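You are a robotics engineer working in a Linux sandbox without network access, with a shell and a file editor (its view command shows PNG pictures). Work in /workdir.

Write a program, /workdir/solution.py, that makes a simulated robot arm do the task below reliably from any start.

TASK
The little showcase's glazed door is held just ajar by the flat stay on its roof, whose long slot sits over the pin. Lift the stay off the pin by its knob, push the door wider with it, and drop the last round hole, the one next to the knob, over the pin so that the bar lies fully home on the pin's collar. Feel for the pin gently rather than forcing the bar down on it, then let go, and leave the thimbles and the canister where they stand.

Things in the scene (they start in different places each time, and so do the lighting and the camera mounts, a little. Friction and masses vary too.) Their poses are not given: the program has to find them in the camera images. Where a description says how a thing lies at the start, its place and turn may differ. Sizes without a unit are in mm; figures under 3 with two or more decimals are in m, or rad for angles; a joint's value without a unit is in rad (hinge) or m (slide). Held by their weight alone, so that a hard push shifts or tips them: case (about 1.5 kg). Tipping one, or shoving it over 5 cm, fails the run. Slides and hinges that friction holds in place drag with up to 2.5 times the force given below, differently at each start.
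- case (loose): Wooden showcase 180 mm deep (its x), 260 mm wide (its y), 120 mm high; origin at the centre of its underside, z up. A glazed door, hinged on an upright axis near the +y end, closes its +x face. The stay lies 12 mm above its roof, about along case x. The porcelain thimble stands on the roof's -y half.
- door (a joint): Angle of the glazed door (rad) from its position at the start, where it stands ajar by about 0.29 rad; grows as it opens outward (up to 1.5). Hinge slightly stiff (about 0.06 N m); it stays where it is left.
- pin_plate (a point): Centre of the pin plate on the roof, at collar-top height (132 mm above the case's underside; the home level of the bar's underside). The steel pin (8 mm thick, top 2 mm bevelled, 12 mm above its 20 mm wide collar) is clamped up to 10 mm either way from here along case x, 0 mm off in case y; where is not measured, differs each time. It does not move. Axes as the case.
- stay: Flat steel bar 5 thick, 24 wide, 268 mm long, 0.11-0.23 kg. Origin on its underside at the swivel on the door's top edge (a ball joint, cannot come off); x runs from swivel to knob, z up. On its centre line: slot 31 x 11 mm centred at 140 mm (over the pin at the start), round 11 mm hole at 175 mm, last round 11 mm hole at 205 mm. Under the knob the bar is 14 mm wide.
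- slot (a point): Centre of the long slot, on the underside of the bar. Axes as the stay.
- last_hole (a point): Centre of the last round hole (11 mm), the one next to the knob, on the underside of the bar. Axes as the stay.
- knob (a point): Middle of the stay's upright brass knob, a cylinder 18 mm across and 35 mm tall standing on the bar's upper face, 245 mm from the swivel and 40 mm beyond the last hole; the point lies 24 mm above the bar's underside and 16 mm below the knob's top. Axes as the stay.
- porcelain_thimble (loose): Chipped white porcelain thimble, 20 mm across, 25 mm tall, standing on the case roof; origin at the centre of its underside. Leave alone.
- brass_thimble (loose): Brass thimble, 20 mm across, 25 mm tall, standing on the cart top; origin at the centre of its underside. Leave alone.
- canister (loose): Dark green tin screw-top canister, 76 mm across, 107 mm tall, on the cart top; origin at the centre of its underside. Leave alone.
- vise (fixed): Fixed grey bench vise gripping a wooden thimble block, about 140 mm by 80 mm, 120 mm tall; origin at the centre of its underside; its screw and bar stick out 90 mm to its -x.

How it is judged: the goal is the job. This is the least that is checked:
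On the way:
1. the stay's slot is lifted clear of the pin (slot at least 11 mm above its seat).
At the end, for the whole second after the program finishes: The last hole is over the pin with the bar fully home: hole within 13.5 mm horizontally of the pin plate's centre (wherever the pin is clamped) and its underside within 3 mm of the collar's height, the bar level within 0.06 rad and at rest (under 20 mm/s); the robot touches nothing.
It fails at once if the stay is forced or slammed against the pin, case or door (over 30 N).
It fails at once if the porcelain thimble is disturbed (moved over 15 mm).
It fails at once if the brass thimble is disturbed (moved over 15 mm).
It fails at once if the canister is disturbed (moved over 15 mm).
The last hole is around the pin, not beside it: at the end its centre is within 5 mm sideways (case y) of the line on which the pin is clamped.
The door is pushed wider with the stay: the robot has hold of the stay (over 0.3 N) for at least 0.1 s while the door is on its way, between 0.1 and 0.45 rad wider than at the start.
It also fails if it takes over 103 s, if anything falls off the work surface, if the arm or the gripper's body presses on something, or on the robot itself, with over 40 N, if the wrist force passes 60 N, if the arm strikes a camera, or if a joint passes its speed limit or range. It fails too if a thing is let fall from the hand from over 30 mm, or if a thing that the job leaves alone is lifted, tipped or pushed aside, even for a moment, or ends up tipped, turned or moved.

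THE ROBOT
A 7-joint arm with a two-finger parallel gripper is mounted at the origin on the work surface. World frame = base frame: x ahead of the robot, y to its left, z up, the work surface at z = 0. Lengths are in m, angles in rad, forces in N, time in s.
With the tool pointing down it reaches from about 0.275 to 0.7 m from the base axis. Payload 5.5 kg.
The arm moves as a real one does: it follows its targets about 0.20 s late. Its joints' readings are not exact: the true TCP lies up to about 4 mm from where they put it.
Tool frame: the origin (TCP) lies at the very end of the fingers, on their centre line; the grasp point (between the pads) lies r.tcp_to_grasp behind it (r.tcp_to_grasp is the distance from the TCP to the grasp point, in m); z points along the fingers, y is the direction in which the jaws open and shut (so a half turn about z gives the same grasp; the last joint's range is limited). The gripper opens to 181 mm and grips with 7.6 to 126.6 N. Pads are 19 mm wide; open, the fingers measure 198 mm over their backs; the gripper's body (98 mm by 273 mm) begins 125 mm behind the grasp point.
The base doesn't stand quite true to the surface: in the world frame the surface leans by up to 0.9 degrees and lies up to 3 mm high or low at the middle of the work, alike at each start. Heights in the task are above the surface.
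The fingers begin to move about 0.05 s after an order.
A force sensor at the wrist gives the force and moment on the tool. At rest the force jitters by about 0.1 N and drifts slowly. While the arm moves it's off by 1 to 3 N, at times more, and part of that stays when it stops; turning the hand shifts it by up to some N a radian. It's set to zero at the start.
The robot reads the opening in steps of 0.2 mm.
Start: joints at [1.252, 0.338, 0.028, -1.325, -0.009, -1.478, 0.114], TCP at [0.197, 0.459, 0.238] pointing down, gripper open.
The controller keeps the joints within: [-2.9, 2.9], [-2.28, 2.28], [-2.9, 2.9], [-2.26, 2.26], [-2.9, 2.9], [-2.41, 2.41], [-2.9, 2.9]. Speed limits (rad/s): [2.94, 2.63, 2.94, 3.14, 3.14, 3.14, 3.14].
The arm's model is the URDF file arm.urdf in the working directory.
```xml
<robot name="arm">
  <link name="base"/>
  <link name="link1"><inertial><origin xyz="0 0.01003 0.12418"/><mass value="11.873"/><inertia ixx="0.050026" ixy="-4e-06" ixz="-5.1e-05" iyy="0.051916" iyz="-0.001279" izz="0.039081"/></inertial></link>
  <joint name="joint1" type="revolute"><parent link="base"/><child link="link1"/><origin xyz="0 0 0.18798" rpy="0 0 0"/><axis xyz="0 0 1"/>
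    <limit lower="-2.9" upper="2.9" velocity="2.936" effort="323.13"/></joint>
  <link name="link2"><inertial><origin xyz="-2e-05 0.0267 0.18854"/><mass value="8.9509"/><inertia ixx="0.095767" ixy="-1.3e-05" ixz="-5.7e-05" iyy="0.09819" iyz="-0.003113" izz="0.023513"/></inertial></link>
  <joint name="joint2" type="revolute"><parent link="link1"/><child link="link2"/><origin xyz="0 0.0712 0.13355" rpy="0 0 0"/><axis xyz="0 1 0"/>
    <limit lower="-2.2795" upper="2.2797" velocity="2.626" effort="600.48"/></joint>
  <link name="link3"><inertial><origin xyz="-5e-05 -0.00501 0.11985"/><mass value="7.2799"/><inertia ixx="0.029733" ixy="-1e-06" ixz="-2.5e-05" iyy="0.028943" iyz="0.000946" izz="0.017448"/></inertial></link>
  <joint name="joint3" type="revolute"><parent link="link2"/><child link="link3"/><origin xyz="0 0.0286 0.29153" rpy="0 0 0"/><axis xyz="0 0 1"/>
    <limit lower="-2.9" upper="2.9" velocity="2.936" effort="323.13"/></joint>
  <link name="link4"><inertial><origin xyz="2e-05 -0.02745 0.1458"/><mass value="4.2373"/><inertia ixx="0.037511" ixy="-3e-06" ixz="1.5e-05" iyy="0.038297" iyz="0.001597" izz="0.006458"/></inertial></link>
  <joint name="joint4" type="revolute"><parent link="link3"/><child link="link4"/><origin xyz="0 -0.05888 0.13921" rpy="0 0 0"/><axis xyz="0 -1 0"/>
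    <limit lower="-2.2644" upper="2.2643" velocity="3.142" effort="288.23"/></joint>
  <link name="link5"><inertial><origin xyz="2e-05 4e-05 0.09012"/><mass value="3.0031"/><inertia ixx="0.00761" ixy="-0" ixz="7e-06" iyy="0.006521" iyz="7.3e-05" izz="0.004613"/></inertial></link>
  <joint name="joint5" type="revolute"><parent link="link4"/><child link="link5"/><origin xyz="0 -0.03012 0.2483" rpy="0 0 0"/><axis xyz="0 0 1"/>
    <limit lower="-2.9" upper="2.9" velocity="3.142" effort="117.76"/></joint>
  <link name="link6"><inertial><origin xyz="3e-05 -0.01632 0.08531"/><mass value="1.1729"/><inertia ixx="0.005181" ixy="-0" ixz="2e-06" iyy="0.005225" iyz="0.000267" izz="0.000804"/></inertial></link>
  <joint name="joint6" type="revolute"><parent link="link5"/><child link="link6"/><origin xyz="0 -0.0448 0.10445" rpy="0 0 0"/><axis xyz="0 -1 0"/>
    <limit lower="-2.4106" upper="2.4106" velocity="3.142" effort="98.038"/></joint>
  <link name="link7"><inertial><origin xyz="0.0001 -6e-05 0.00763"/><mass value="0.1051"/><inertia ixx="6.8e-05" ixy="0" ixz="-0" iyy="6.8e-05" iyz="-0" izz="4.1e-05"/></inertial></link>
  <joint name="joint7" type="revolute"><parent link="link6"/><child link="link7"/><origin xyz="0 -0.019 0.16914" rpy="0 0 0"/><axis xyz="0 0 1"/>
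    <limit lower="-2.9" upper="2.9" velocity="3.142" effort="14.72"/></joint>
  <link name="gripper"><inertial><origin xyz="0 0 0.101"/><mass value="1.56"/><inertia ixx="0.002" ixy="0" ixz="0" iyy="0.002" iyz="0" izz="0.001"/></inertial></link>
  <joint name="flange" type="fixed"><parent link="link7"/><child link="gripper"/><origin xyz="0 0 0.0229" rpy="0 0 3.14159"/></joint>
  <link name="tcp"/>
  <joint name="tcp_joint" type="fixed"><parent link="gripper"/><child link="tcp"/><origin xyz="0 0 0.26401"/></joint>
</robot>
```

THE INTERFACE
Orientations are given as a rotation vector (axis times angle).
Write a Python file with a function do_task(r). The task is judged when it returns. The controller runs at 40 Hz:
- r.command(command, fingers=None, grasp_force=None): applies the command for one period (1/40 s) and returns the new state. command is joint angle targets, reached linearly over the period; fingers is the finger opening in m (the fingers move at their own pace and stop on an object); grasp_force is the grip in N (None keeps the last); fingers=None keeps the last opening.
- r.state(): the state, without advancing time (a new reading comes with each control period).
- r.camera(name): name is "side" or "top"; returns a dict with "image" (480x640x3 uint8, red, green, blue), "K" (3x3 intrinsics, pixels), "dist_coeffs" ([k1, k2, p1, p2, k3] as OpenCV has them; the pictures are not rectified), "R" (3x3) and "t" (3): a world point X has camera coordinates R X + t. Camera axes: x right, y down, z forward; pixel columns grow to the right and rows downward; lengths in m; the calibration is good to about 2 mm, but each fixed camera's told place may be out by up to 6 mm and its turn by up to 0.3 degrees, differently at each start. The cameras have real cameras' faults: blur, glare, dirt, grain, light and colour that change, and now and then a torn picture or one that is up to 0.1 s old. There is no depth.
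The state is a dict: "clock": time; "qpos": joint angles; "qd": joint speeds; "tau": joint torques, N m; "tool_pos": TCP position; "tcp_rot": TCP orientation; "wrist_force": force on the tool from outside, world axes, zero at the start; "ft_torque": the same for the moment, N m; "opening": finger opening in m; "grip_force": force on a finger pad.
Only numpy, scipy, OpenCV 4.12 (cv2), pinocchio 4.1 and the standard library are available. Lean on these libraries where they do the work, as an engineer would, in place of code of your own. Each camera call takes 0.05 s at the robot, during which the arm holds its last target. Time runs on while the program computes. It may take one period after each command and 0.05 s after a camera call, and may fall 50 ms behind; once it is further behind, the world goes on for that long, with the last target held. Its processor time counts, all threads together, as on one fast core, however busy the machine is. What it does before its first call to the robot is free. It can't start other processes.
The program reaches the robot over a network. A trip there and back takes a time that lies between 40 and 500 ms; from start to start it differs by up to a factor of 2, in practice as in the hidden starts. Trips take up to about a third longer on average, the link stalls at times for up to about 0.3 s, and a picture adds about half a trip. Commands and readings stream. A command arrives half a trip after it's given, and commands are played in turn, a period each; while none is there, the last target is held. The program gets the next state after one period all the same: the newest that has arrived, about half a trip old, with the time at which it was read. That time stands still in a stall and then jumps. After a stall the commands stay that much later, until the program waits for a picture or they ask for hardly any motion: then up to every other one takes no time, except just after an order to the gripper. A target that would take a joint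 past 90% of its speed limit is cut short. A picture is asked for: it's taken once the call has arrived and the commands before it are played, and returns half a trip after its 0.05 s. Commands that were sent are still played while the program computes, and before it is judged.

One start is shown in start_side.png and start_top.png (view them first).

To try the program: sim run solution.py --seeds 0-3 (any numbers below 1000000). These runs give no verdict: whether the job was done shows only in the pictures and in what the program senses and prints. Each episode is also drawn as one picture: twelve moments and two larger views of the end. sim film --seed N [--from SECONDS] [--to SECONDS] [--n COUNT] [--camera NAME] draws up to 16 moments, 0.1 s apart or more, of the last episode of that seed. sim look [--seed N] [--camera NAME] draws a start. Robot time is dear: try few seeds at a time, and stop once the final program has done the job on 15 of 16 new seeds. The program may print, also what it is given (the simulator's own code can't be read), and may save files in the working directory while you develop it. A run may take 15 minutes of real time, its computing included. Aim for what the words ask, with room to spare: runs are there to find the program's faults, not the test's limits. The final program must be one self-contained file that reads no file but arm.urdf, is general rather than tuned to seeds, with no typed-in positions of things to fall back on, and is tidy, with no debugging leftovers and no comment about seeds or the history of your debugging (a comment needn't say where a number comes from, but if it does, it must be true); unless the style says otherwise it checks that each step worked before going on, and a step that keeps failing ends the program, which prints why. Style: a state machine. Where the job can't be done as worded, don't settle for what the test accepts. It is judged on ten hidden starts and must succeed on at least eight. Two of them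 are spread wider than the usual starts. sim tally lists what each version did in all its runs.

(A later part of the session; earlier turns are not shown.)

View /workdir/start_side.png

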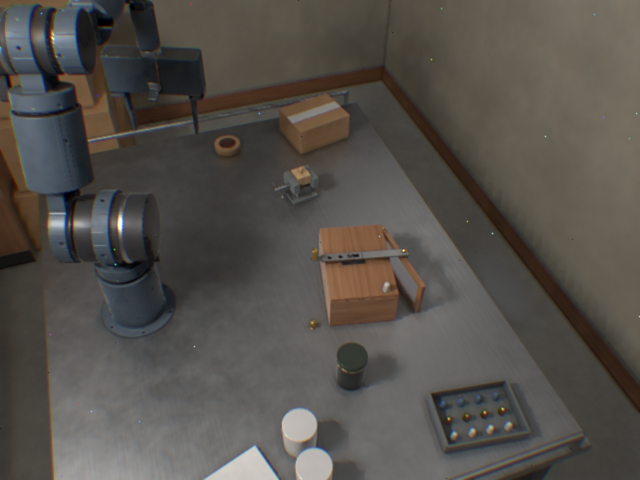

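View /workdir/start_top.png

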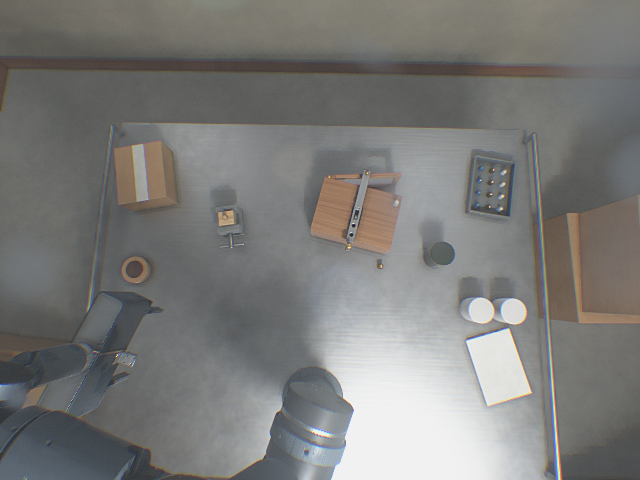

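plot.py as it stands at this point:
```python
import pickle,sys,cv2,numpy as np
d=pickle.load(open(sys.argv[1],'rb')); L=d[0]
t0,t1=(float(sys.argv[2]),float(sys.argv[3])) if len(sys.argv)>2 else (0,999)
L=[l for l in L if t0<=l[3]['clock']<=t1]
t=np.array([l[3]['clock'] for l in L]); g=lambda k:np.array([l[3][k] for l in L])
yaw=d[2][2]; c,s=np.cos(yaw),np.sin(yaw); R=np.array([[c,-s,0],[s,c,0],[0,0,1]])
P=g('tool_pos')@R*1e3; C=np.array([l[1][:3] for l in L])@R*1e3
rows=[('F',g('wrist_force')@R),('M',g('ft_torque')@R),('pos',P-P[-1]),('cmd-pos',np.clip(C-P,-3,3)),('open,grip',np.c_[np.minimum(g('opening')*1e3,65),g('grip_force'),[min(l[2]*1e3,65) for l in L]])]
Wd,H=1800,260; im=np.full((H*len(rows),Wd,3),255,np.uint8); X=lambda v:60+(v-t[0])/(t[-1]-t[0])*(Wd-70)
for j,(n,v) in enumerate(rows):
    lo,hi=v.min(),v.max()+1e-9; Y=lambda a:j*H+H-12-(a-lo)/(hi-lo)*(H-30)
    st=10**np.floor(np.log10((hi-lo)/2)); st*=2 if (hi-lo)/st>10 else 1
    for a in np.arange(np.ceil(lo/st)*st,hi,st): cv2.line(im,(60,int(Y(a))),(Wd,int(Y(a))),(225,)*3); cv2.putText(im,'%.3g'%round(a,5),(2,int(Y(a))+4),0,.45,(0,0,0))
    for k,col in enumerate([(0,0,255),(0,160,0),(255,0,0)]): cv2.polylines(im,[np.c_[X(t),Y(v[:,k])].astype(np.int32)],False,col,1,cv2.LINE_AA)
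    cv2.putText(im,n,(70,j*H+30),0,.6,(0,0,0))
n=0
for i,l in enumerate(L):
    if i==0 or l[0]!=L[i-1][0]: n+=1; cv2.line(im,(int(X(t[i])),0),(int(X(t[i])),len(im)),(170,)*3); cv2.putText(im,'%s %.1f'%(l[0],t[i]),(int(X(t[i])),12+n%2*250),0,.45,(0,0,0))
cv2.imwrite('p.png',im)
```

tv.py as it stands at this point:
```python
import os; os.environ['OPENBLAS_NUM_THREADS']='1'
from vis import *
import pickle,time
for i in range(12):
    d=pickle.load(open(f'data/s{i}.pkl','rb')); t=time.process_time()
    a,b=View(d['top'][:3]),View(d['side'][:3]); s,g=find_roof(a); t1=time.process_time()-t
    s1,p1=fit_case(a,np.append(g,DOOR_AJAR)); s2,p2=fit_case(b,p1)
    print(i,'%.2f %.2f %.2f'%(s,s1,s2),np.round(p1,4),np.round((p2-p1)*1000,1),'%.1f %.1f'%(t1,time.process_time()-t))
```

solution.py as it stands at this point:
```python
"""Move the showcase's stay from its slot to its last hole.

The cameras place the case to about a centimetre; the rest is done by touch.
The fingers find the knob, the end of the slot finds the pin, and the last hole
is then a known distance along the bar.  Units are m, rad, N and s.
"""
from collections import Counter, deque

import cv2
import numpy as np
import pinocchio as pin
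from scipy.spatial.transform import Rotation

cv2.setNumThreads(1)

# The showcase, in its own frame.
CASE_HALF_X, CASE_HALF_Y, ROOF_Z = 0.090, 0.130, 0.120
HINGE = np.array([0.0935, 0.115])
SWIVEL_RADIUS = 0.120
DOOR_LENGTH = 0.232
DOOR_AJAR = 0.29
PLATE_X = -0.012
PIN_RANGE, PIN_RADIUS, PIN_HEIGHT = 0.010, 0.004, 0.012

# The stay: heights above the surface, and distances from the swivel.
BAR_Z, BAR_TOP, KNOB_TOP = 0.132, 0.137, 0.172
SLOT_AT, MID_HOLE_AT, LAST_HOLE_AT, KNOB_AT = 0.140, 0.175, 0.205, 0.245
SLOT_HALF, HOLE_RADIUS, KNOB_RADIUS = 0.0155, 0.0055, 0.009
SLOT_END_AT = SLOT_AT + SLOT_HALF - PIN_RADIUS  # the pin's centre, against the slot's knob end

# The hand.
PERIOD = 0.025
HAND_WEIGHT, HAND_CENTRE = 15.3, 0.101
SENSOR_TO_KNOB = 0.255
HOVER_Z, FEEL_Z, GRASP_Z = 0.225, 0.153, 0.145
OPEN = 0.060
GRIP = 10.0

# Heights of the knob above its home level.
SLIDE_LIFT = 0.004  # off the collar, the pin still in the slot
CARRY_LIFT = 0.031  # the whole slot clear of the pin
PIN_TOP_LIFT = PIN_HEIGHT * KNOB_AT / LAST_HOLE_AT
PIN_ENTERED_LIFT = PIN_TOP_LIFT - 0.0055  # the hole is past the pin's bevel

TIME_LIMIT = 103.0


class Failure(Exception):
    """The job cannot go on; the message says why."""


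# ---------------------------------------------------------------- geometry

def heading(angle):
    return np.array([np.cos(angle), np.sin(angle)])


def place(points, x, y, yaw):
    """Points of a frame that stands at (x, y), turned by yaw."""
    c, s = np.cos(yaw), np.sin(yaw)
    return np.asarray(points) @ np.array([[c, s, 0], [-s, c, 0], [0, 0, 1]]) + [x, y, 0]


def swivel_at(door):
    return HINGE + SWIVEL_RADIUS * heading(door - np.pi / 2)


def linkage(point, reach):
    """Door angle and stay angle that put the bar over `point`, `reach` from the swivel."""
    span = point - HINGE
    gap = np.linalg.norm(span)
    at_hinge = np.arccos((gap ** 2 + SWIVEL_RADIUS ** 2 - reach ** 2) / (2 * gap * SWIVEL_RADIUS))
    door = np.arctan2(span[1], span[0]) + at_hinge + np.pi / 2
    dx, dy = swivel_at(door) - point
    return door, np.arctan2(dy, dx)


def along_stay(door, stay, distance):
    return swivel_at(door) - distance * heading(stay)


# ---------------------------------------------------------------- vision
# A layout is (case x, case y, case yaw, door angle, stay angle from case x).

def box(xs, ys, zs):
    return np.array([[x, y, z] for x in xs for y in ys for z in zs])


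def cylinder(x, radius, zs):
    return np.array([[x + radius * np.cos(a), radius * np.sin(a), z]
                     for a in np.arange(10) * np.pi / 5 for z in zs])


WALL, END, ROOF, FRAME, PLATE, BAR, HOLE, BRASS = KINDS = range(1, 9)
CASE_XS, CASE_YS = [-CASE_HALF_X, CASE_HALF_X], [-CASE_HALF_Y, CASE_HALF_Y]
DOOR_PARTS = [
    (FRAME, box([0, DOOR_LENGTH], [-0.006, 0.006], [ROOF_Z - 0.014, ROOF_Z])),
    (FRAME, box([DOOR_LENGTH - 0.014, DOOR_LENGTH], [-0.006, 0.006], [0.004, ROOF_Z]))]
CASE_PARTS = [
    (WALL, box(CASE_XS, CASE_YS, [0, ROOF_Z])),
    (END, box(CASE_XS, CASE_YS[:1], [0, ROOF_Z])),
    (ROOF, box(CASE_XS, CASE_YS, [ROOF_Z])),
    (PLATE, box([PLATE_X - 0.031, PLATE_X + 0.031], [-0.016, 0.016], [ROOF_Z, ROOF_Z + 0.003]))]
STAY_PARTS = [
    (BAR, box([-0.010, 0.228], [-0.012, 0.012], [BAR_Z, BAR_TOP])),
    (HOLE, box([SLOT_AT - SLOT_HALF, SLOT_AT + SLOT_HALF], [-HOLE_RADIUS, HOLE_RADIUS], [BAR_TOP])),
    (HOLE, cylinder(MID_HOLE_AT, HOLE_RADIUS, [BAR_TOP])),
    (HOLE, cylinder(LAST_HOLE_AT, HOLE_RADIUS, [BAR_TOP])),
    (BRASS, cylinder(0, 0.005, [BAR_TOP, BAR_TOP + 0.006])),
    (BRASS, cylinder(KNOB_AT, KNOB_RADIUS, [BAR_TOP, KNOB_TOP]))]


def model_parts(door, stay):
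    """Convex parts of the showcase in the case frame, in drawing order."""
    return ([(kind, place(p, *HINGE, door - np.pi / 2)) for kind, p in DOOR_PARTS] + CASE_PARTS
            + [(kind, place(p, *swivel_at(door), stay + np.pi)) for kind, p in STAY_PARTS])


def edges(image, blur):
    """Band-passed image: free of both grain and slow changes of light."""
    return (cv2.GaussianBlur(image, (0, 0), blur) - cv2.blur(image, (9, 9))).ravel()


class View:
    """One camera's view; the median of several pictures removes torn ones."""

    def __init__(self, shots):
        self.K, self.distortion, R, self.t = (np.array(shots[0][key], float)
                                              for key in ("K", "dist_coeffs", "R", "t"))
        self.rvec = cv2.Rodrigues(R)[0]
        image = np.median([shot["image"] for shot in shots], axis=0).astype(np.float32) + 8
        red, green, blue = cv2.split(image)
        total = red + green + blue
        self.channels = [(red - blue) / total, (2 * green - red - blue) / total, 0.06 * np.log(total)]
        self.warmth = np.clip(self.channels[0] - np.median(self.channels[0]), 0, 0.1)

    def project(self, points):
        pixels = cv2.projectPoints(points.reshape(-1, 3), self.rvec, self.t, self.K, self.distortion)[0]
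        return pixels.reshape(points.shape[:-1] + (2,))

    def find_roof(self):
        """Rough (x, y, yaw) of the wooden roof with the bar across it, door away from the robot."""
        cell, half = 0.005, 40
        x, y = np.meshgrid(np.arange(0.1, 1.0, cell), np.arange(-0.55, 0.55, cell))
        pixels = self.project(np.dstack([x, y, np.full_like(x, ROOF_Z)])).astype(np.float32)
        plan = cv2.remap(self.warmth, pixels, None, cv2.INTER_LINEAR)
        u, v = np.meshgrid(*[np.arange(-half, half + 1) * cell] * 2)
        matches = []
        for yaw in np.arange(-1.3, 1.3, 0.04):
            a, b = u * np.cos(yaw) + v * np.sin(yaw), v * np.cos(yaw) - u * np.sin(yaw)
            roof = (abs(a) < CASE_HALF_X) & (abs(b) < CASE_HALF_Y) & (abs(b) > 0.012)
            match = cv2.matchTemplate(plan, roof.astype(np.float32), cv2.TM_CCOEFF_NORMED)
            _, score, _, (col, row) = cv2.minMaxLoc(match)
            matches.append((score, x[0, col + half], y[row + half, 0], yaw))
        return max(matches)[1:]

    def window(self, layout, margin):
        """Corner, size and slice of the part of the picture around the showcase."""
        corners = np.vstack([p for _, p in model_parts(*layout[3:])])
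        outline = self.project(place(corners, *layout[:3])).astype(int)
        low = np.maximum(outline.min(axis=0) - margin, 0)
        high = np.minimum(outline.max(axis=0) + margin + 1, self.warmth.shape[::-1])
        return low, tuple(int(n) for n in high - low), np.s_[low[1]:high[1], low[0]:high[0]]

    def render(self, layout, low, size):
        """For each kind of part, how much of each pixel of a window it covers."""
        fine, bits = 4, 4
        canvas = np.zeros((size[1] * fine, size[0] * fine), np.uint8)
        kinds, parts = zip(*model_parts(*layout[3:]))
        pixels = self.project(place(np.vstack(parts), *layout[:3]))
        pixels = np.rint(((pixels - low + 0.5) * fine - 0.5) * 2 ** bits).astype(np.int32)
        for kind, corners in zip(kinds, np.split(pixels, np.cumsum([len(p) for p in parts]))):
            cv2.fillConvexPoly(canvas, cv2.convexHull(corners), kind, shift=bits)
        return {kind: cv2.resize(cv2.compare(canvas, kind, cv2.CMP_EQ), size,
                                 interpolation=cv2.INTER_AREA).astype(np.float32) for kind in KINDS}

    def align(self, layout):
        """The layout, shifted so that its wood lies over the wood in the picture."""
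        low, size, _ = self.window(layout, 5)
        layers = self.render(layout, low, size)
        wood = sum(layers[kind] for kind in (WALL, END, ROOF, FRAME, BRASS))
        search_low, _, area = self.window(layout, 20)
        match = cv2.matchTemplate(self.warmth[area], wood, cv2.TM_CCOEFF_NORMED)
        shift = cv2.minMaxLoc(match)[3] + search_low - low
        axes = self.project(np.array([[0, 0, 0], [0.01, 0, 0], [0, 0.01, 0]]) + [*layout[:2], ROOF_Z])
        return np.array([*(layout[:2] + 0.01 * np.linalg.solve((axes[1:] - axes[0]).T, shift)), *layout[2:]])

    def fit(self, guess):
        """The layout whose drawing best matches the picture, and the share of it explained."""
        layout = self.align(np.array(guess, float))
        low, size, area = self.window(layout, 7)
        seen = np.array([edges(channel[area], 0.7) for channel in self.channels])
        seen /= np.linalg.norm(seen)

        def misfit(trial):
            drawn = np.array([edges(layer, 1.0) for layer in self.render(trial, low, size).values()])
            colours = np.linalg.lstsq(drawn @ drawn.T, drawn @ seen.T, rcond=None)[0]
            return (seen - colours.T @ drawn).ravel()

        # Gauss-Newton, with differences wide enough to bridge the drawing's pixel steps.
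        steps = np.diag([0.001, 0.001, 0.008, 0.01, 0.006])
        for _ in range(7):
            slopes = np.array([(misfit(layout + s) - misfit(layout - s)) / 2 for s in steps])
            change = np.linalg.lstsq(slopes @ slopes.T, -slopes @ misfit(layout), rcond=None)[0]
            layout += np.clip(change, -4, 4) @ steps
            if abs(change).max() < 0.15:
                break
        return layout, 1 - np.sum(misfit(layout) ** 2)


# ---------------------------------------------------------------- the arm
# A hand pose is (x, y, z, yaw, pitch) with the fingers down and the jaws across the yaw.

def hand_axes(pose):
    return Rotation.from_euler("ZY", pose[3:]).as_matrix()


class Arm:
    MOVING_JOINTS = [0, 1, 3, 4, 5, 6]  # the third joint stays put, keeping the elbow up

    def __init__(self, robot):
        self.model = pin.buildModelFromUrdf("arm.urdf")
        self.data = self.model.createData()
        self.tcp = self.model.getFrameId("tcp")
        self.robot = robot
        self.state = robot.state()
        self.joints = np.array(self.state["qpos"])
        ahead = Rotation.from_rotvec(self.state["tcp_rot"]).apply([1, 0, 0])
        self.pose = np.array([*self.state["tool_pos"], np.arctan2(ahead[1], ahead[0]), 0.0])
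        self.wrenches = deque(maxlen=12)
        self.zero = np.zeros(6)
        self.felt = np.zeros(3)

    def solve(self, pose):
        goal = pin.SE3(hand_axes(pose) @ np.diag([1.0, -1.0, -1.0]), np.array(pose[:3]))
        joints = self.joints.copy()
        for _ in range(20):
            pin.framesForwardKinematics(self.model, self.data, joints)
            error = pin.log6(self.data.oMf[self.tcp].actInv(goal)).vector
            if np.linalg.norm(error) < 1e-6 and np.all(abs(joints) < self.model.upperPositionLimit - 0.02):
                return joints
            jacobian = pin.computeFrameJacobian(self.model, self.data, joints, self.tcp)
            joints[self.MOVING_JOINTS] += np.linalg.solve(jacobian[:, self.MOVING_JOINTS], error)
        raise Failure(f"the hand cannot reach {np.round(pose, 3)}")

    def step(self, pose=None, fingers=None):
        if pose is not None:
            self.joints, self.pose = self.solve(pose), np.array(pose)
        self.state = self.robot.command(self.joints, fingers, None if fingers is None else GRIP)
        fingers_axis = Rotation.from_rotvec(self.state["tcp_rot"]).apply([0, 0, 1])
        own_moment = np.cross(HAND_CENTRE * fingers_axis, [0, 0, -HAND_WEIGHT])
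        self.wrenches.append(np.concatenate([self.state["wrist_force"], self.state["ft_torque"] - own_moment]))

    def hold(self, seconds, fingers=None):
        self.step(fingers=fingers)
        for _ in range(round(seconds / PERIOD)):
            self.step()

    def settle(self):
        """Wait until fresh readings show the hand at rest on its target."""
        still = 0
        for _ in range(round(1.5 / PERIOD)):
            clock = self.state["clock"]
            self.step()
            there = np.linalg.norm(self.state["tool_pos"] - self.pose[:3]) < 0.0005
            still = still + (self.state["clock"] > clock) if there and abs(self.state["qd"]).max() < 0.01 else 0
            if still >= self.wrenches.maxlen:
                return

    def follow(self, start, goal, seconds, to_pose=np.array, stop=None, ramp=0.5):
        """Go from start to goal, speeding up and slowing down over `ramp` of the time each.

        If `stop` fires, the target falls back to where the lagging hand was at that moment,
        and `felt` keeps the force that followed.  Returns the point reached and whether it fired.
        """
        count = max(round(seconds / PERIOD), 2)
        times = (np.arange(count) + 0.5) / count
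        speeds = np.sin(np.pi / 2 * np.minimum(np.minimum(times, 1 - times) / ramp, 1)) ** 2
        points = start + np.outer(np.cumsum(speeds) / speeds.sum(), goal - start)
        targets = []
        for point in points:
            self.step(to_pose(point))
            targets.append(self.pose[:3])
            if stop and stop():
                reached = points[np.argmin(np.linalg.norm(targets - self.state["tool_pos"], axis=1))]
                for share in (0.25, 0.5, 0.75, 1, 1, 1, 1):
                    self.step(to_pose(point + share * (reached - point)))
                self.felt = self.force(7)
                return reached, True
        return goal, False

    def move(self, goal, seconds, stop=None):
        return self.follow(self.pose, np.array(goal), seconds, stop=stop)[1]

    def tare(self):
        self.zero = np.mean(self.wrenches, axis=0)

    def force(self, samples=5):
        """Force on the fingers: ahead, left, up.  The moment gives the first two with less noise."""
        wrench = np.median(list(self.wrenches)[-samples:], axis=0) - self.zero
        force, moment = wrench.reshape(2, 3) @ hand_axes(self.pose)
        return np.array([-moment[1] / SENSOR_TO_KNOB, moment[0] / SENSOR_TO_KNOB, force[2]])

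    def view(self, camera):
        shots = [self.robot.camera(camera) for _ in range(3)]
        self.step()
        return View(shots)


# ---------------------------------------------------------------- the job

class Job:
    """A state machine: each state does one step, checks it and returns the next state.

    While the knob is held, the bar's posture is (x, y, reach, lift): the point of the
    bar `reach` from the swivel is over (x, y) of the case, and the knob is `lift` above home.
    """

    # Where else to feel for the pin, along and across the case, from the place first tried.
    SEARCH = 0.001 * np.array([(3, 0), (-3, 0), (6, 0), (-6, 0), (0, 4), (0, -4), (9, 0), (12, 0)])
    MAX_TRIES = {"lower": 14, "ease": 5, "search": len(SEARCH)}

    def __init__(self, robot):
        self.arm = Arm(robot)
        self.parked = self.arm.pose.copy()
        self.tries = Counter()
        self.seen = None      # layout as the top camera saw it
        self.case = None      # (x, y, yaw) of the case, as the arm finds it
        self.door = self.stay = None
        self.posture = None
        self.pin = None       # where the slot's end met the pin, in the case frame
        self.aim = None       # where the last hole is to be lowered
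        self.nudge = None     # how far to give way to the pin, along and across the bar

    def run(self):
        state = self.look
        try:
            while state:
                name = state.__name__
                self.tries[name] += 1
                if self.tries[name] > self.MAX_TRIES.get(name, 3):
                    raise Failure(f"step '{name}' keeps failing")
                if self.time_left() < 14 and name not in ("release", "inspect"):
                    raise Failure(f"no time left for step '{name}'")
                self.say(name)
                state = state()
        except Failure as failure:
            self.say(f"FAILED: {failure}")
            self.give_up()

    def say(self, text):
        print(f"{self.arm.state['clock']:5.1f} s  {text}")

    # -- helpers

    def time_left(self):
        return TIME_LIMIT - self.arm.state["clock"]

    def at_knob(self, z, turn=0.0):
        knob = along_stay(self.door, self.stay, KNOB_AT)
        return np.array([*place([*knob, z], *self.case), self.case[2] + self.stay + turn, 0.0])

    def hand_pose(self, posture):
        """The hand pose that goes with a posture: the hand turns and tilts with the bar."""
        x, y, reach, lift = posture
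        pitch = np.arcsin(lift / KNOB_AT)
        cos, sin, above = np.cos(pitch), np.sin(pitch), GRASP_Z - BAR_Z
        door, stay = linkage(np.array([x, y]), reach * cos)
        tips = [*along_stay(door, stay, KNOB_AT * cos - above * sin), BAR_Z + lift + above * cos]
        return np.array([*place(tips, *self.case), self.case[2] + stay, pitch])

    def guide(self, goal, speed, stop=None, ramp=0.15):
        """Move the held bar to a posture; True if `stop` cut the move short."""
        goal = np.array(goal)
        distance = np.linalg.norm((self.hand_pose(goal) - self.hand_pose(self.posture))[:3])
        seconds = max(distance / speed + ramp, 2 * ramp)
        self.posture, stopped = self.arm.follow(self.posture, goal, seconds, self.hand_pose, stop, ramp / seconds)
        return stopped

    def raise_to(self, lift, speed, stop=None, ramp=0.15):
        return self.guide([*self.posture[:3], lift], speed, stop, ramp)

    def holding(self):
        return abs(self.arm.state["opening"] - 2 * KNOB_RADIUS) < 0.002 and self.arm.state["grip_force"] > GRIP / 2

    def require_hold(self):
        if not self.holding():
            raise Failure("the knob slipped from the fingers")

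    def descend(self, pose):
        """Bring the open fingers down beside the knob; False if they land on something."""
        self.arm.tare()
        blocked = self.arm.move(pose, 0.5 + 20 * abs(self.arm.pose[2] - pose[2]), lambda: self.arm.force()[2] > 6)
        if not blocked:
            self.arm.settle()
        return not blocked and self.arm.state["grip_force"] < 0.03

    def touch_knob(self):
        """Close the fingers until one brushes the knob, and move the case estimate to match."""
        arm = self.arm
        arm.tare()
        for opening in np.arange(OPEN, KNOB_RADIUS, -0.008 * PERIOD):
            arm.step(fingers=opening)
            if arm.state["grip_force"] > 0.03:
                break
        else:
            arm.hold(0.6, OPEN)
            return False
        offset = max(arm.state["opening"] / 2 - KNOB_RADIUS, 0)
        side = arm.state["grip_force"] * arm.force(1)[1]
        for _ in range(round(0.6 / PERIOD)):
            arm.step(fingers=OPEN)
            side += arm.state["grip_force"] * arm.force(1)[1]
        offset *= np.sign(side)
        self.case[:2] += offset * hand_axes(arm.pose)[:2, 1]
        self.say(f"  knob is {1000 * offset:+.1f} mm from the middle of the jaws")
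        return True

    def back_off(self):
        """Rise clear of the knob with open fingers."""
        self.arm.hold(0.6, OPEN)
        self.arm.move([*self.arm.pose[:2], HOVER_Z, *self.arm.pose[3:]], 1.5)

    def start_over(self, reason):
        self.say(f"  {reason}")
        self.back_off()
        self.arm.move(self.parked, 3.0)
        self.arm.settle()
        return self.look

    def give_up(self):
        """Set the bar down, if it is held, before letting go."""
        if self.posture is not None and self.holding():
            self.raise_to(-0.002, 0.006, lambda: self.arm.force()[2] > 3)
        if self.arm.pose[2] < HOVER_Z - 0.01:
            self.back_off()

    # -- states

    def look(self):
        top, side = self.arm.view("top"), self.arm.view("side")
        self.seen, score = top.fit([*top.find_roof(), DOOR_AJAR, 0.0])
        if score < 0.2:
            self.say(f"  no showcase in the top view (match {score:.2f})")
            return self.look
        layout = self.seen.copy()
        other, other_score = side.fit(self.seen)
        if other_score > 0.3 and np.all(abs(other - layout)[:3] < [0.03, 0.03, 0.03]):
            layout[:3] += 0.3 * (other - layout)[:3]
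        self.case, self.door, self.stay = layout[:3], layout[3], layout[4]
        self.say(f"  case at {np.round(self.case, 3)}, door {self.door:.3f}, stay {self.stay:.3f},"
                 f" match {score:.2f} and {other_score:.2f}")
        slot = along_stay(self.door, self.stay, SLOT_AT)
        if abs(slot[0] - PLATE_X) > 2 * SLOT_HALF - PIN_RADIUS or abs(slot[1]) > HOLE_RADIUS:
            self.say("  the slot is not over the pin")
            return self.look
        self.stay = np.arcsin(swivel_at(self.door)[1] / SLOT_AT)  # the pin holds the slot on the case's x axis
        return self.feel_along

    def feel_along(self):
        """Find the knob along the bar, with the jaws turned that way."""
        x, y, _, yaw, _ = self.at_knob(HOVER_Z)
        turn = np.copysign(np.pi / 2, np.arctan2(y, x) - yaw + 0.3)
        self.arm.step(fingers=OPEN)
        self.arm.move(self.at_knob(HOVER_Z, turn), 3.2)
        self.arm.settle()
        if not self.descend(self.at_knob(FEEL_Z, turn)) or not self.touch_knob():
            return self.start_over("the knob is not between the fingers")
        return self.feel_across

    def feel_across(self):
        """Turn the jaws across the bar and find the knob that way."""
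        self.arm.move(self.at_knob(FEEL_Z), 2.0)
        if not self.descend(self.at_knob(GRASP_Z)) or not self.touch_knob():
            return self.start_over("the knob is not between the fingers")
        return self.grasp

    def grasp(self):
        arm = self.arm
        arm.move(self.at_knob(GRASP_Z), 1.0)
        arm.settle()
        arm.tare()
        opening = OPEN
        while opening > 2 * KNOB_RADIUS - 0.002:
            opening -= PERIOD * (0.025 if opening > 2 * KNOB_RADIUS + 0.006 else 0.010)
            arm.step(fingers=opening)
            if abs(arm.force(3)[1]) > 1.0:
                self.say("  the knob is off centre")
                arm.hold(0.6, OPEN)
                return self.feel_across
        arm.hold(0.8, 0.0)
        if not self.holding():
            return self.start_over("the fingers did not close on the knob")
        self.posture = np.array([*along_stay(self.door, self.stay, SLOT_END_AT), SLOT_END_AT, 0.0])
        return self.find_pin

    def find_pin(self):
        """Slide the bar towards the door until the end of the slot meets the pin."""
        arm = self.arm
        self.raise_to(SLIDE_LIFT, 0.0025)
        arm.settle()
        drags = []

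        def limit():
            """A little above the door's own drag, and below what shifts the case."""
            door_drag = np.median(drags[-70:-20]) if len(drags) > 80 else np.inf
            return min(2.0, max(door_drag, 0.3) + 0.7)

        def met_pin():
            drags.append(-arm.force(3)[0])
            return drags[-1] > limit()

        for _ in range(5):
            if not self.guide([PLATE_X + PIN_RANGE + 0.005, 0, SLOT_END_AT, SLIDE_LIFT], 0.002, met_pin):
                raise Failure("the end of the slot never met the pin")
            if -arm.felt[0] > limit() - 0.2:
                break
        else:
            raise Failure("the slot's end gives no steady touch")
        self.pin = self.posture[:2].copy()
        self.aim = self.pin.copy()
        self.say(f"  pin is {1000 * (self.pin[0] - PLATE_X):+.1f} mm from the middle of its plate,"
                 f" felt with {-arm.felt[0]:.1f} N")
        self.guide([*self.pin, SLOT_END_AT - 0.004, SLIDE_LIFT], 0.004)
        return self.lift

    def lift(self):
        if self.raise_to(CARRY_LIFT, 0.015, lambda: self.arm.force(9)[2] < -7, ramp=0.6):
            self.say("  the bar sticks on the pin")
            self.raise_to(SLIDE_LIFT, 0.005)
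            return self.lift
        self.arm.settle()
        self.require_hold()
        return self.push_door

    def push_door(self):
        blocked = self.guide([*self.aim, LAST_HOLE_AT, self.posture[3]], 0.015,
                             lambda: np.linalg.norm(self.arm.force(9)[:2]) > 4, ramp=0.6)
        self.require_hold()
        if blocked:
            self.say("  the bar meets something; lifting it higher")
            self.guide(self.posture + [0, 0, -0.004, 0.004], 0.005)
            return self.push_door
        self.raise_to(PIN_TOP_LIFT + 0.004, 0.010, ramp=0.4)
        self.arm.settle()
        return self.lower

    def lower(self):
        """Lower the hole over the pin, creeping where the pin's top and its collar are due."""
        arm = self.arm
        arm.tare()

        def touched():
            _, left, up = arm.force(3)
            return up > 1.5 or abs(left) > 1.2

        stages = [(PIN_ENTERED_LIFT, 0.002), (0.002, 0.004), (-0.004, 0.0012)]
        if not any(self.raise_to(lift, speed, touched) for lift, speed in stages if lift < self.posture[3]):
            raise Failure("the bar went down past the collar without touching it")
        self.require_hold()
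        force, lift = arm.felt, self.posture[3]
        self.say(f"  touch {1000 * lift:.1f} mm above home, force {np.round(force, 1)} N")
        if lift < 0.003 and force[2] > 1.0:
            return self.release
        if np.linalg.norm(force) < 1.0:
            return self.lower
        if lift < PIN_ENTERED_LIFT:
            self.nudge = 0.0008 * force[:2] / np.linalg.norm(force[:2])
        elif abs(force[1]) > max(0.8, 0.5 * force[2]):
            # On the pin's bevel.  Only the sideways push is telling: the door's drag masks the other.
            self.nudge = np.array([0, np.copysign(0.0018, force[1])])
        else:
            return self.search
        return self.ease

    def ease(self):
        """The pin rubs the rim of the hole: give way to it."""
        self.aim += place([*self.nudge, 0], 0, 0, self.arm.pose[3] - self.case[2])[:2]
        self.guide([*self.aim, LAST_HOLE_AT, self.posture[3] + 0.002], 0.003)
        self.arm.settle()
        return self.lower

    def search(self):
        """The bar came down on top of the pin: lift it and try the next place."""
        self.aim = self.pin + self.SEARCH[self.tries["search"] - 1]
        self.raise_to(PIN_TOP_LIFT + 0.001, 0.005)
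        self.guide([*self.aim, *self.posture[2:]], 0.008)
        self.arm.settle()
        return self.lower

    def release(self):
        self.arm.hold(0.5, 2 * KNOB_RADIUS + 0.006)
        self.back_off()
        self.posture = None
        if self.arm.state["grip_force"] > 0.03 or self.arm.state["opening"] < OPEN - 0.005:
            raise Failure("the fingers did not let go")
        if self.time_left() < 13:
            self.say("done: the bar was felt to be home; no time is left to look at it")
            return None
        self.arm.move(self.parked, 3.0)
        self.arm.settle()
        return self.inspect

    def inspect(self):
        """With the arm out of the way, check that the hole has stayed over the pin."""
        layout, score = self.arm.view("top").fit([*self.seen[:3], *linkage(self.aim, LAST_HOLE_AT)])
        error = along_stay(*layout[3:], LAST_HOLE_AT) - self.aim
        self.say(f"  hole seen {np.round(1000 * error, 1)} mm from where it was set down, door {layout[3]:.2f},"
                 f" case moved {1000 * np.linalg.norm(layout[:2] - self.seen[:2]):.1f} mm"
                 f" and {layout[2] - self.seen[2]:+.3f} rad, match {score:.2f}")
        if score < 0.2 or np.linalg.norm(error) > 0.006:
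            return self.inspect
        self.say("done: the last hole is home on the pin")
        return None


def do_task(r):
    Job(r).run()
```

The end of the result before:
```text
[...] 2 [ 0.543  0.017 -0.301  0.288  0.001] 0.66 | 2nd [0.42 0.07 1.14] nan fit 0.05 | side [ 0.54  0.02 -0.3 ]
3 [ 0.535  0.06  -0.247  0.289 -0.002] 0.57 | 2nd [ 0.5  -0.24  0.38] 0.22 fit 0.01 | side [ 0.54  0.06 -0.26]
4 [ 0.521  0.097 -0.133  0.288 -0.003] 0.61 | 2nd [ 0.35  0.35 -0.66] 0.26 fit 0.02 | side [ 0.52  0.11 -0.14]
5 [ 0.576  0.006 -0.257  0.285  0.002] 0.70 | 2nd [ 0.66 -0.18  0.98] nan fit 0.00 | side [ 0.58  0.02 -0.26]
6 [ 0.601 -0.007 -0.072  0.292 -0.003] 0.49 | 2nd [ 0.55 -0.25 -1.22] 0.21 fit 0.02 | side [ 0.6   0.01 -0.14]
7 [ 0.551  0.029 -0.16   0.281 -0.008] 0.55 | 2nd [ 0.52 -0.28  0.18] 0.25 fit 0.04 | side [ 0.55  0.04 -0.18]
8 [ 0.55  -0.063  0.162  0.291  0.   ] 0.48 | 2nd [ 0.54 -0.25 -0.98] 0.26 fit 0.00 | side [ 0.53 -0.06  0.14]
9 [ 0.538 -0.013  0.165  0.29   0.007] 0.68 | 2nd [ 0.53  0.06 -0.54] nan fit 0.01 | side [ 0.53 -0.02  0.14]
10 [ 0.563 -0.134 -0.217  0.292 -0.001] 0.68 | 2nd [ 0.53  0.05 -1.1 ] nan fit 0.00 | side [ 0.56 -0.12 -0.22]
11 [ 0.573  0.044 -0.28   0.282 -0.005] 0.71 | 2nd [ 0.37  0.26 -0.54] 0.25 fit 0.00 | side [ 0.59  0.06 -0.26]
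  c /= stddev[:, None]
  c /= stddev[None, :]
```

```bash
cd /workdir; python - <<'E'
s=open('solution.py').read()
a='''        u, v = np.meshgrid(*[np'''
assert s.count(a)==1
s=s.replace(a,'''        plan[::2] += 0.01  # faint stripes keep the correlation defined on plain ground\n'''+a)
s=s.replace("score < 0.2","score < MIN_MATCH").replace("TIME_LIMIT = 103.0","MIN_MATCH = 0.15  # least share of a picture's edges that the model must explain\nTIME_LIMIT = 103.0")
open('solution.py','w').write(s)
E
python - <<'E'
import pickle
from solution import *
for i in range(12):
    d=pickle.load(open(f'data/s{i}.pkl','rb')); v=View(d['top'][:3]); print(np.round(v.find_roof(),2),end=' ')
E
(cat solution.py; echo "PROBE=False; ERR=np.array([.006,0])"; cat devtail.py) > dev.py; sim run dev.py --seeds 7; cp log.pkl lb.pkl
(cat solution.py; echo "PROBE=False; ERR=np.array([-.0022,-.001])"; cat devtail.py) > dev.py; sim run dev.py --seeds 8; cp log.pkl la.pkl
```

```text
[0.57 0.02 0.06] [ 0.6  -0.02  0.26] [ 0.55  0.02 -0.3 ] [ 0.54  0.06 -0.26] [ 0.52  0.1  -0.14] [ 0.58  0.01 -0.26] [ 0.6  -0.   -0.06] [ 0.55  0.03 -0.18] [ 0.55 -0.06  0.18] [ 0.54 -0.01  0.18] [ 0.57 -0.13 -0.22] [ 0.57  0.05 -0.3 ] seed 7: ran (92.57 s, 1.44 s of it while the program computed)
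  peaks (forces smoothed over 0.04 s; joint_speed as a share of its limit): {'wrist_N': 6.37, 'joint_speed': 0.48}
  printed:
      0.0 s  look
      1.6 s    case at [ 0.55   0.03  -0.163], door 0.280, stay -0.008, match 0.55 and 0.58
      1.6 s  feel_along
     13.5 s    knob is -6.1 mm from the middle of the jaws
     13.5 s  feel_across
     23.0 s    knob is -0.9 mm from the middle of the jaws
     23.0 s  grasp
     27.9 s  find_pin
     40.9 s    pin is +6.4 mm from the middle of its plate, felt with 2.8 N
     42.0 s  lift
     45.2 s  push_door
     52.4 s  lower
     56.1 s    touch 12.3 mm above home, force [-0.6 -0.2  3.8] N
     56.1 s  search
     58.3 s  lower
     60.5 s    touch 12.2 mm above home, force [ 0.8 -0.1  4.7] N
     60.5 s  search
     63.1 s  lower
     65.8 s    touch 11.1 mm above home, force [-3.7  0.3  2.4] N
     65.8 s  search
     68.8 s  lower
     71.1 s    touch 11.9 mm above home, force [ 0.9 -0.2  4.8] N
     71.1 s  search
     74.3 s  lower
     82.9 s    touch -1.3 mm above home, force [-3.4  0.1  3.9] N
     82.9 s  release
     89.3 s  inspect
     90.1 s    hole seen [-0.8 -0.3] mm from where it was set down, door 0.98, case moved 0.7 mm and -0.008 rad, match 0.47
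     90.1 s  done: the last hole is home on the pin
    data/log_5797.pkl
seed 7 drawn, picture: /workdir/pics/film_21_7.png
1 run
seed 8: ran (90.45 s, 0.78 s of it while the program computed)
  peaks (forces smoothed over 0.04 s; joint_speed as a share of its limit): {'wrist_N': 7.99, 'joint_speed': 0.48}
  printed:
      0.0 s  look
      2.0 s    case at [ 0.536 -0.016  0.165], door 0.289, stay 0.007, match 0.69 and 0.69
      2.0 s  feel_along
     14.8 s    knob is -2.6 mm from the middle of the jaws
     14.8 s  feel_across
     24.2 s    knob is +1.6 mm from the middle of the jaws
     24.2 s  grasp
     28.9 s  find_pin
     34.5 s    pin is -6.9 mm from the middle of its plate, felt with 2.5 N
     35.6 s  lift
     38.7 s  push_door
     45.3 s  lower
     49.4 s    touch 11.5 mm above home, force [2.5 0.8 2.1] N
     49.4 s  search
     51.6 s  lower
     54.5 s    touch 10.9 mm above home, force [0.3 1.1 2.3] N
     54.5 s  search
     57.1 s  lower
     59.0 s    touch 12.8 mm above home, force [-1.3  0.1  1.2] N
     59.0 s  search
     61.6 s  lower
     63.7 s    touch 12.6 mm above home, force [1.7 0.1 4.4] N
     63.7 s  search
     67.0 s  lower
     68.6 s    touch 13.5 mm above home, force [-2.8  0.5  2.7] N
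     68.6 s  search
     70.8 s  lower
     72.9 s    touch 12.4 mm above home, force [ 2.  -0.6  2.5] N
     72.9 s  search
     75.7 s  lower
     77.6 s    touch 13.0 mm above home, force [-2.2 -0.6  3.5] N
     77.6 s  search
     80.1 s  lower
     82.3 s    touch 12.4 mm above home, force [1.5 0.1 4.4] N
     82.3 s  search
     84.3 s  lower
     86.6 s    touch 12.1 mm above home, force [1.4 0.1 4.5] N
     86.6 s  FAILED: step 'search' keeps failing
    data/log_5250.pkl
seed 8 drawn, picture: /workdir/pics/film_22_8.png
1 run
```

```bash
cd /workdir; python - <<'E'
import pickle,numpy as np
from solution import *
from itertools import groupby
np.set_printoptions(precision=1,suppress=True,linewidth=200)
def F(l):
    s=l[3]; ax=Rotation.from_rotvec(s['tcp_rot']).apply([0,0,1]); m=(s['ft_torque']-np.cross(.101*ax,[0,0,-15.3]))@hand_axes(l[1]); f=s['wrist_force']@hand_axes(l[1])
    return np.array([-m[1]/.255,m[0]/.255,f[2],f[0],f[1]])
for f in ('lb.pkl','la.pkl','data/log_5941.pkl','data/log_5856.pkl'):
    L=pickle.load(open(f,'rb'))[0]; print(f)
    for i in range(1,len(L)):
        if L[i-1][0]=='lower' and L[i][0]!='lower':
            g=lambda a,b:np.median([F(l) for l in L[i+a:i+b]],0)
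            print('%.1f'%L[i][3]['clock'],'pre',g(-26,-16),'felt',g(-7,0),'late',g(-1,4))
E
python plot.py la.pkl 45 66
```

View /workdir/p.png

```text
lb.pkl
56.1 pre [-1.3 -0.2 -1.1 -1.1 -0.3] felt [-1.9 -0.3  2.8 -1.6 -0.5] late [-2.1  0.9  4.4 -1.8  0.6]
60.5 pre [ 1.3 -0.2 -1.2  1.3 -0.5] felt [ 0.  -0.3  3.5  0.3 -0.5] late [-0.4 -0.4  5.9  0.  -0.9]
65.8 pre [-1.4 -0.2 -0.7 -1.2 -0.6] felt [-2.4  0.1  1.1 -2.1 -0.3] late [-2.6  0.3  1.8 -2.4 -0.2]
71.1 pre [ 1.2 -0.1 -1.4  1.2 -0.5] felt [-0.4 -0.4  3.8 -0.  -0.6] late [-0.8 -0.5  6.  -0.4 -0.8]
82.9 pre [-1.4 -0.1 -0.9 -1.1 -0.4] felt [-2.1 -0.1  2.4 -1.8 -0.7] late [-2.5 -0.1  5.  -2.  -0.7]
la.pkl
49.5 pre [-0.2  0.  -0.  -0.4  0.6] felt [1.4 0.6 1.5 1.4 1.1] late [2.1 0.8 2.  2.2 1.3]
54.5 pre [ 0.4  0.4 -0.5  0.6  0.7] felt [-1.2  1.2  1.5 -0.9  1.6] late [-1.9  1.6  2.2 -1.5  1.8]
59.0 pre [-1.5  0.2 -0.5 -1.3  0.7] felt [-0.2  0.2  0.1  0.   0.6] late [0.3 0.3 0.5 0.7 0.7]
63.7 pre [ 0.9  0.5 -1.1  1.   1. ] felt [-0.   0.5  3.6  0.3  0.8] late [-0.6  0.6  6.5 -0.4  0.9]
68.6 pre [-1.5  0.2 -0.8 -1.1  0.8] felt [-1.7  0.7  1.7 -1.5  1.1] late [-1.7  1.   3.1 -1.5  1.3]
72.9 pre [ 1.   0.3 -1.   1.1  0.8] felt [ 0.4 -0.4  1.6  0.6  0.3] late [ 0.2 -0.8  2.6  0.4 -0. ]
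77.6 pre [ 0.9  0.4 -1.   1.   0.9] felt [-1.4 -0.4  2.5 -1.1 -0. ] late [-2.  -0.7  4.6 -1.8 -0.3]
82.3 pre [ 1.   0.4 -1.2  1.   0.7] felt [-0.1  0.4  3.5  0.1  0.8] late [-0.7  0.5  6.6 -0.5  0.8]
86.6 pre [ 0.9  0.4 -1.3  1.   0.8] felt [-0.3  0.5  3.6 -0.3  0.8] late [-1.   0.6  6.8 -0.8  1. ]
data/log_5941.pkl
53.8 pre [-1.3 -0.5 -0.5 -0.7 -0.6] felt [-1.6 -2.1  1.6 -1.3 -1.8] late [-1.7 -2.7  2.2 -1.4 -2.4]
64.2 pre [-1.4 -0.2 -0.6 -0.9 -0.4] felt [-2.1  0.3  2.7 -1.6 -0. ] late [-2.6  0.7  5.8 -2.   0.3]
data/log_5856.pkl
60.1 pre [-1.7 -0.  -0.9 -1.4 -0.2] felt [-2.5  0.4  3.  -2.1  0.2] late [-2.8  0.7  5.7 -2.4  0.4]
```

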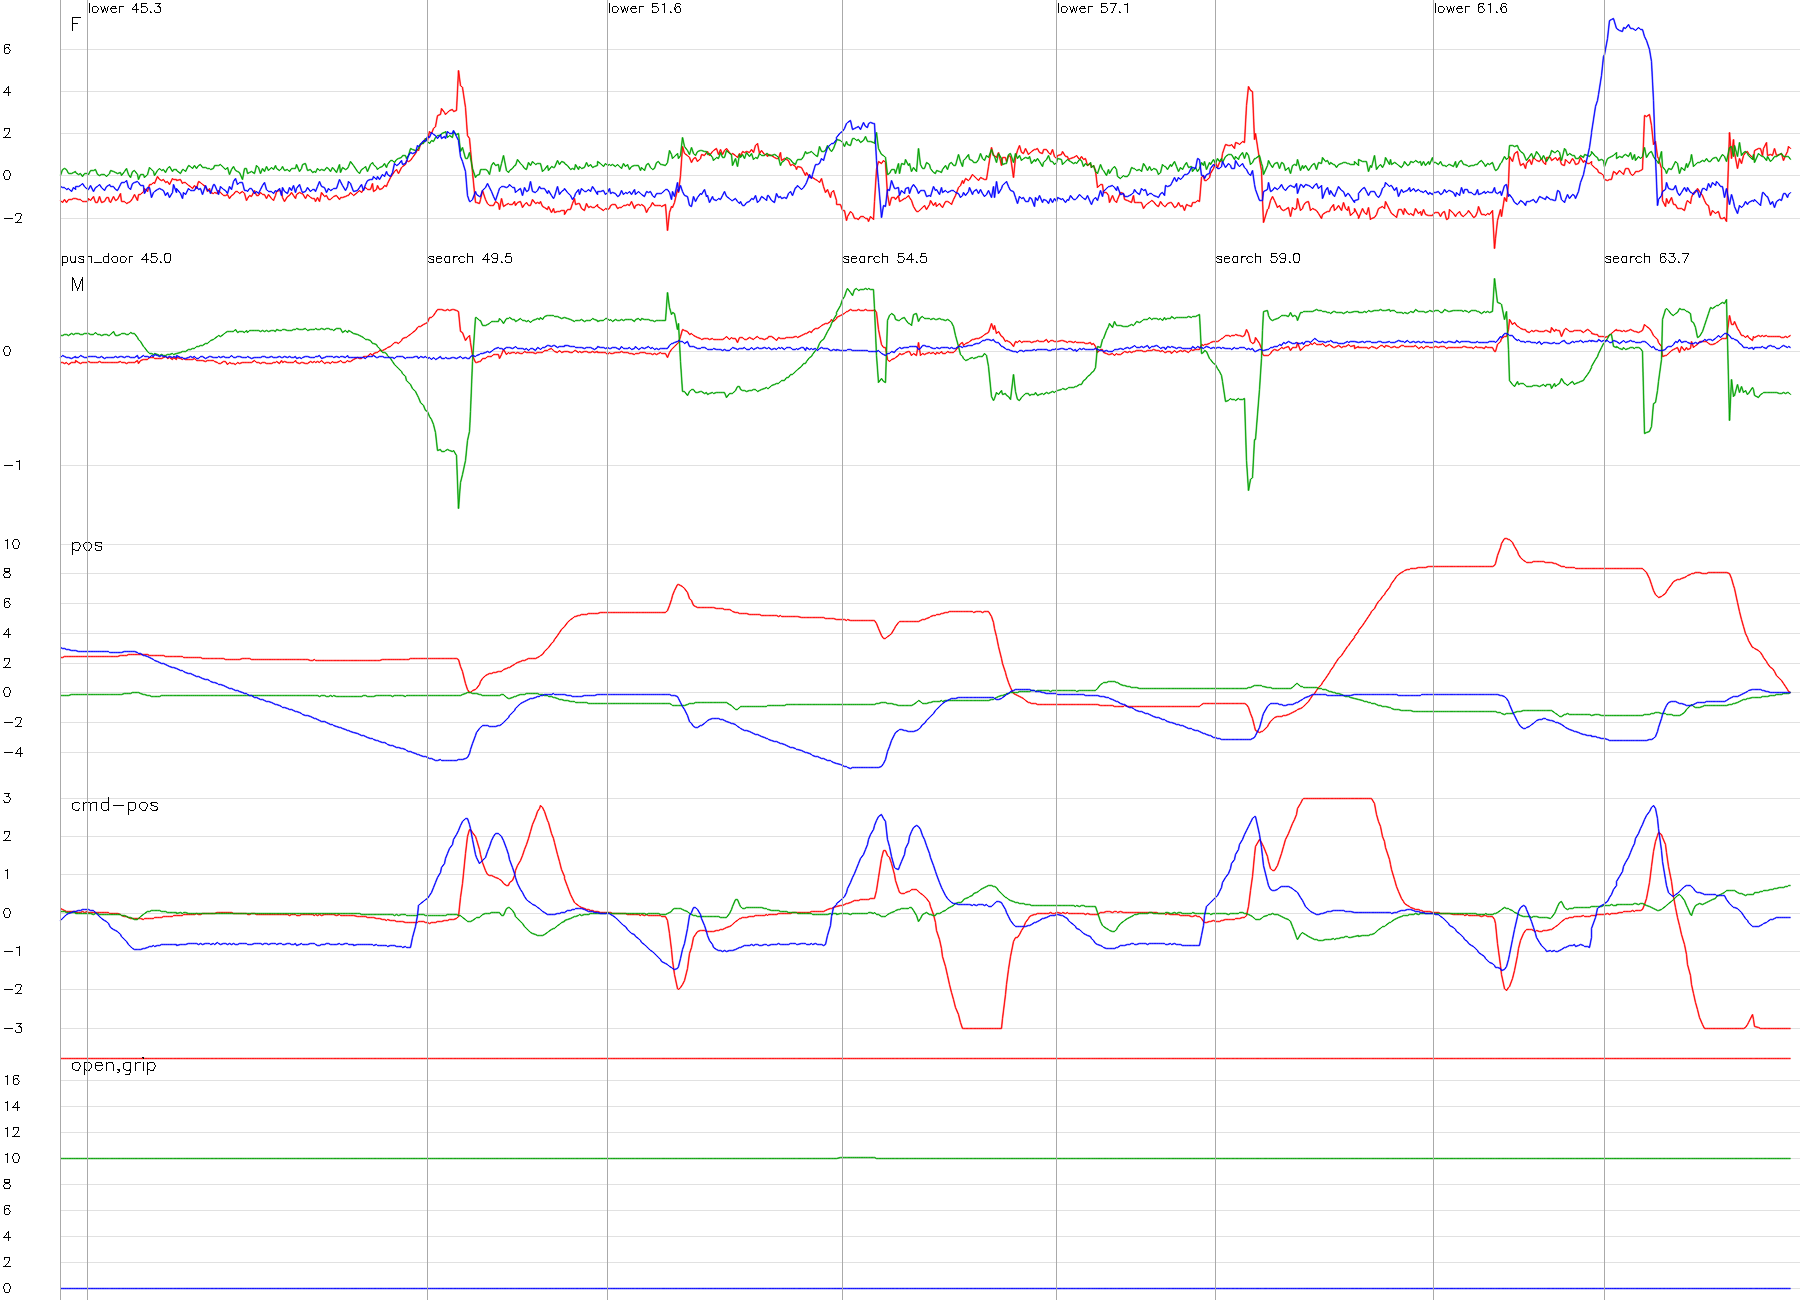

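```bash
cd /workdir; python - <<'E'
s=open('solution.py').read()
def rep(a,b):
    global s
    assert s.count(a)==1,a
    s=s.replace(a,b)
a=s.index('    def lower(self):'); b=s.index('    def release(self):')
s=s[:a]+'''    def feel_for_pin(self):
        """Creep down past the height of the pin's top."""
        arm = self.arm
        arm.tare()
        forces = deque([np.zeros(3)] * 22, maxlen=22)

        def touched():
            forces.append(arm.force(3))
            return forces[-1][2] > 1.5

        if not self.raise_to(PIN_ENTERED_LIFT, 0.002, touched):
            return self.seat
        ahead, left, up = arm.felt - np.median(list(forces)[:10], axis=0)
        self.say(f"  touch {1000 * self.posture[3]:.1f} mm above home, force {np.round([ahead, left, up], 1)} N")
        self.push = np.array([ahead + FLAT_DRAG * up, left])
        return self.give_way if np.linalg.norm(self.push) > 0.25 * up else self.search

    def give_way(self):
        """The rim of the hole is on the pin's bevel: move the way it pushes, and carry on down."""
        arm = self.arm
        direction = place([*self.push, 0], 0, 0, arm.pose[3] - self.case[2])[:2]
        self.aim += 0.0015 * direction / np.linalg.norm(direction)
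        self.guide([*self.aim, *self.posture[2:]], 0.002)
        arm.hold(0.5)
        blocked = self.raise_to(PIN_ENTERED_LIFT - 0.001, 0.0015, lambda: arm.force()[2] > 5)
        return self.search if blocked else self.seat

    def search(self):
        """The bar came down on top of the pin: lift it and try the next place."""
        self.aim = self.pin + self.SEARCH[self.tries["search"] - 1]
        self.raise_to(PIN_TOP_LIFT + 0.003, 0.006)
        self.guide([*self.aim, *self.posture[2:]], 0.008)
        self.arm.settle()
        self.require_hold()
        return self.feel_for_pin

    def seat(self):
        """Lower the bar down the pin, creeping where the collar is due."""
        arm = self.arm
        arm.tare()
        stages = [(0.002, 0.004), (-0.005, 0.0012)]
        if not any(self.raise_to(lift, speed, lambda: arm.force(3)[2] > 1.5)
                   for lift, speed in stages if lift < self.posture[3]):
            raise Failure("the bar went down past the collar without touching it")
        self.require_hold()
        self.say(f"  touch {1000 * self.posture[3]:.1f} mm above home, force {arm.felt[2]:.1f} N")
        if self.posture[3] < 0.002 and arm.felt[2] > 1.5:
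            return self.release
        # Rubbing on the pin: take some of the sideways load off before going on.
        load = place([*arm.felt[:2], 0], 0, 0, arm.pose[3] - self.case[2])[:2]
        self.aim += np.clip(0.0002 * load, -0.0006, 0.0006)
        self.guide([*self.aim, *self.posture[2:]], 0.002)
        arm.settle()
        if arm.force()[2] > 5:
            raise Failure("the bar jams on the pin")
        return self.seat

'''+s[b:]
rep("        self.arm.settle()\n        return self.lower\n","        self.arm.settle()\n        return self.feel_for_pin\n")
rep("[(3, 0), (-3, 0), (6, 0), (-6, 0), (0, 4), (0, -4), (9, 0), (12, 0)]","[(5, 0), (-5, 0), (0, 5), (0, -5), (10, 0), (15, 0)]")
rep('{"lower": 14, "ease": 5, "search": len(SEARCH)}','{"search": len(SEARCH), "feel_for_pin": len(SEARCH) + 1, "give_way": len(SEARCH) + 1}')
rep("self.nudge = None     # how far to give way to the pin, along and across the bar","self.push = None      # the pin's push on the bar, along and across it")
rep("GRIP = 10.0\n","GRIP = 10.0\nFLAT_DRAG = 0.25  # pressing the bar on something flat reads as this share of backward force\n")
rep('if self.time_left() < 14 and','if self.time_left() < self.SECONDS_NEEDED.get(name, 16) and')
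rep(''' and name not in ("release", "inspect"):''',':')
rep('''len(SEARCH) + 1}
''','''len(SEARCH) + 1}
    SECONDS_NEEDED = {"seat": 10, "release": 0, "inspect": 0}
''')
open('solution.py','w').write(s)
E
t(){ (cat solution.py; echo "PROBE=False; ERR=np.array([$2])"; cat devtail.py) > dev.py; sim run dev.py --seeds $1 | sed -n '1,2p;/push_door/,/data/p'; }
t 8 -.0022,-.001; t 9 .0025,.0012; t 10 -.006,0.001
```

```text
seed 8: ran (68.08 s, 0.96 s of it while the program computed)
  peaks (forces smoothed over 0.04 s; joint_speed as a share of its limit): {'wrist_N': 7.69, 'joint_speed': 0.48}
     38.7 s  push_door
     45.3 s  feel_for_pin
     49.4 s    touch 11.5 mm above home, force [2.  0.6 1.7] N
     49.4 s  give_way
     53.4 s  seat
     58.3 s    touch -1.1 mm above home, force 4.1 N
     58.3 s  release
     64.6 s  inspect
     65.7 s    hole seen [ 0.5 -1.4] mm from where it was set down, door 0.84, case moved 1.8 mm and +0.001 rad, match 0.60
     65.7 s  done: the last hole is home on the pin
    data/log_5250.pkl
seed 9: ran (65.08 s, 1.02 s of it while the program computed)
  peaks (forces smoothed over 0.04 s; joint_speed as a share of its limit): {'wrist_N': 7.3, 'joint_speed': 0.48}
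     35.7 s  push_door
     42.7 s  feel_for_pin
     47.0 s    touch 11.1 mm above home, force [-1.1 -0.8  1.5] N
     47.0 s  give_way
     50.8 s  seat
     55.2 s    touch -0.6 mm above home, force 4.0 N
     55.2 s  release
     61.7 s  inspect
     62.7 s    hole seen [0.6 0.2] mm from where it was set down, door 0.83, case moved 0.3 mm and -0.002 rad, match 0.39
     62.7 s  done: the last hole is home on the pin
    data/log_4865.pkl
seed 10: ran (71.3 s, 0.93 s of it while the program computed)
  peaks (forces smoothed over 0.04 s; joint_speed as a share of its limit): {'wrist_N': 7.46, 'joint_speed': 0.48}
     40.6 s  push_door
     46.9 s  feel_for_pin
     49.9 s    touch 13.5 mm above home, force [-0.4  0.3  3.5] N
     49.9 s  search
     52.2 s  feel_for_pin
     56.6 s  seat
     61.8 s    touch -1.2 mm above home, force 4.2 N
     61.8 s  release
     68.2 s  inspect
     69.1 s    hole seen [-1.3  0.2] mm from where it was set down, door 0.89, case moved 0.5 mm and -0.002 rad, match 0.63
     69.1 s  done: the last hole is home on the pin
    data/log_4287.pkl
```

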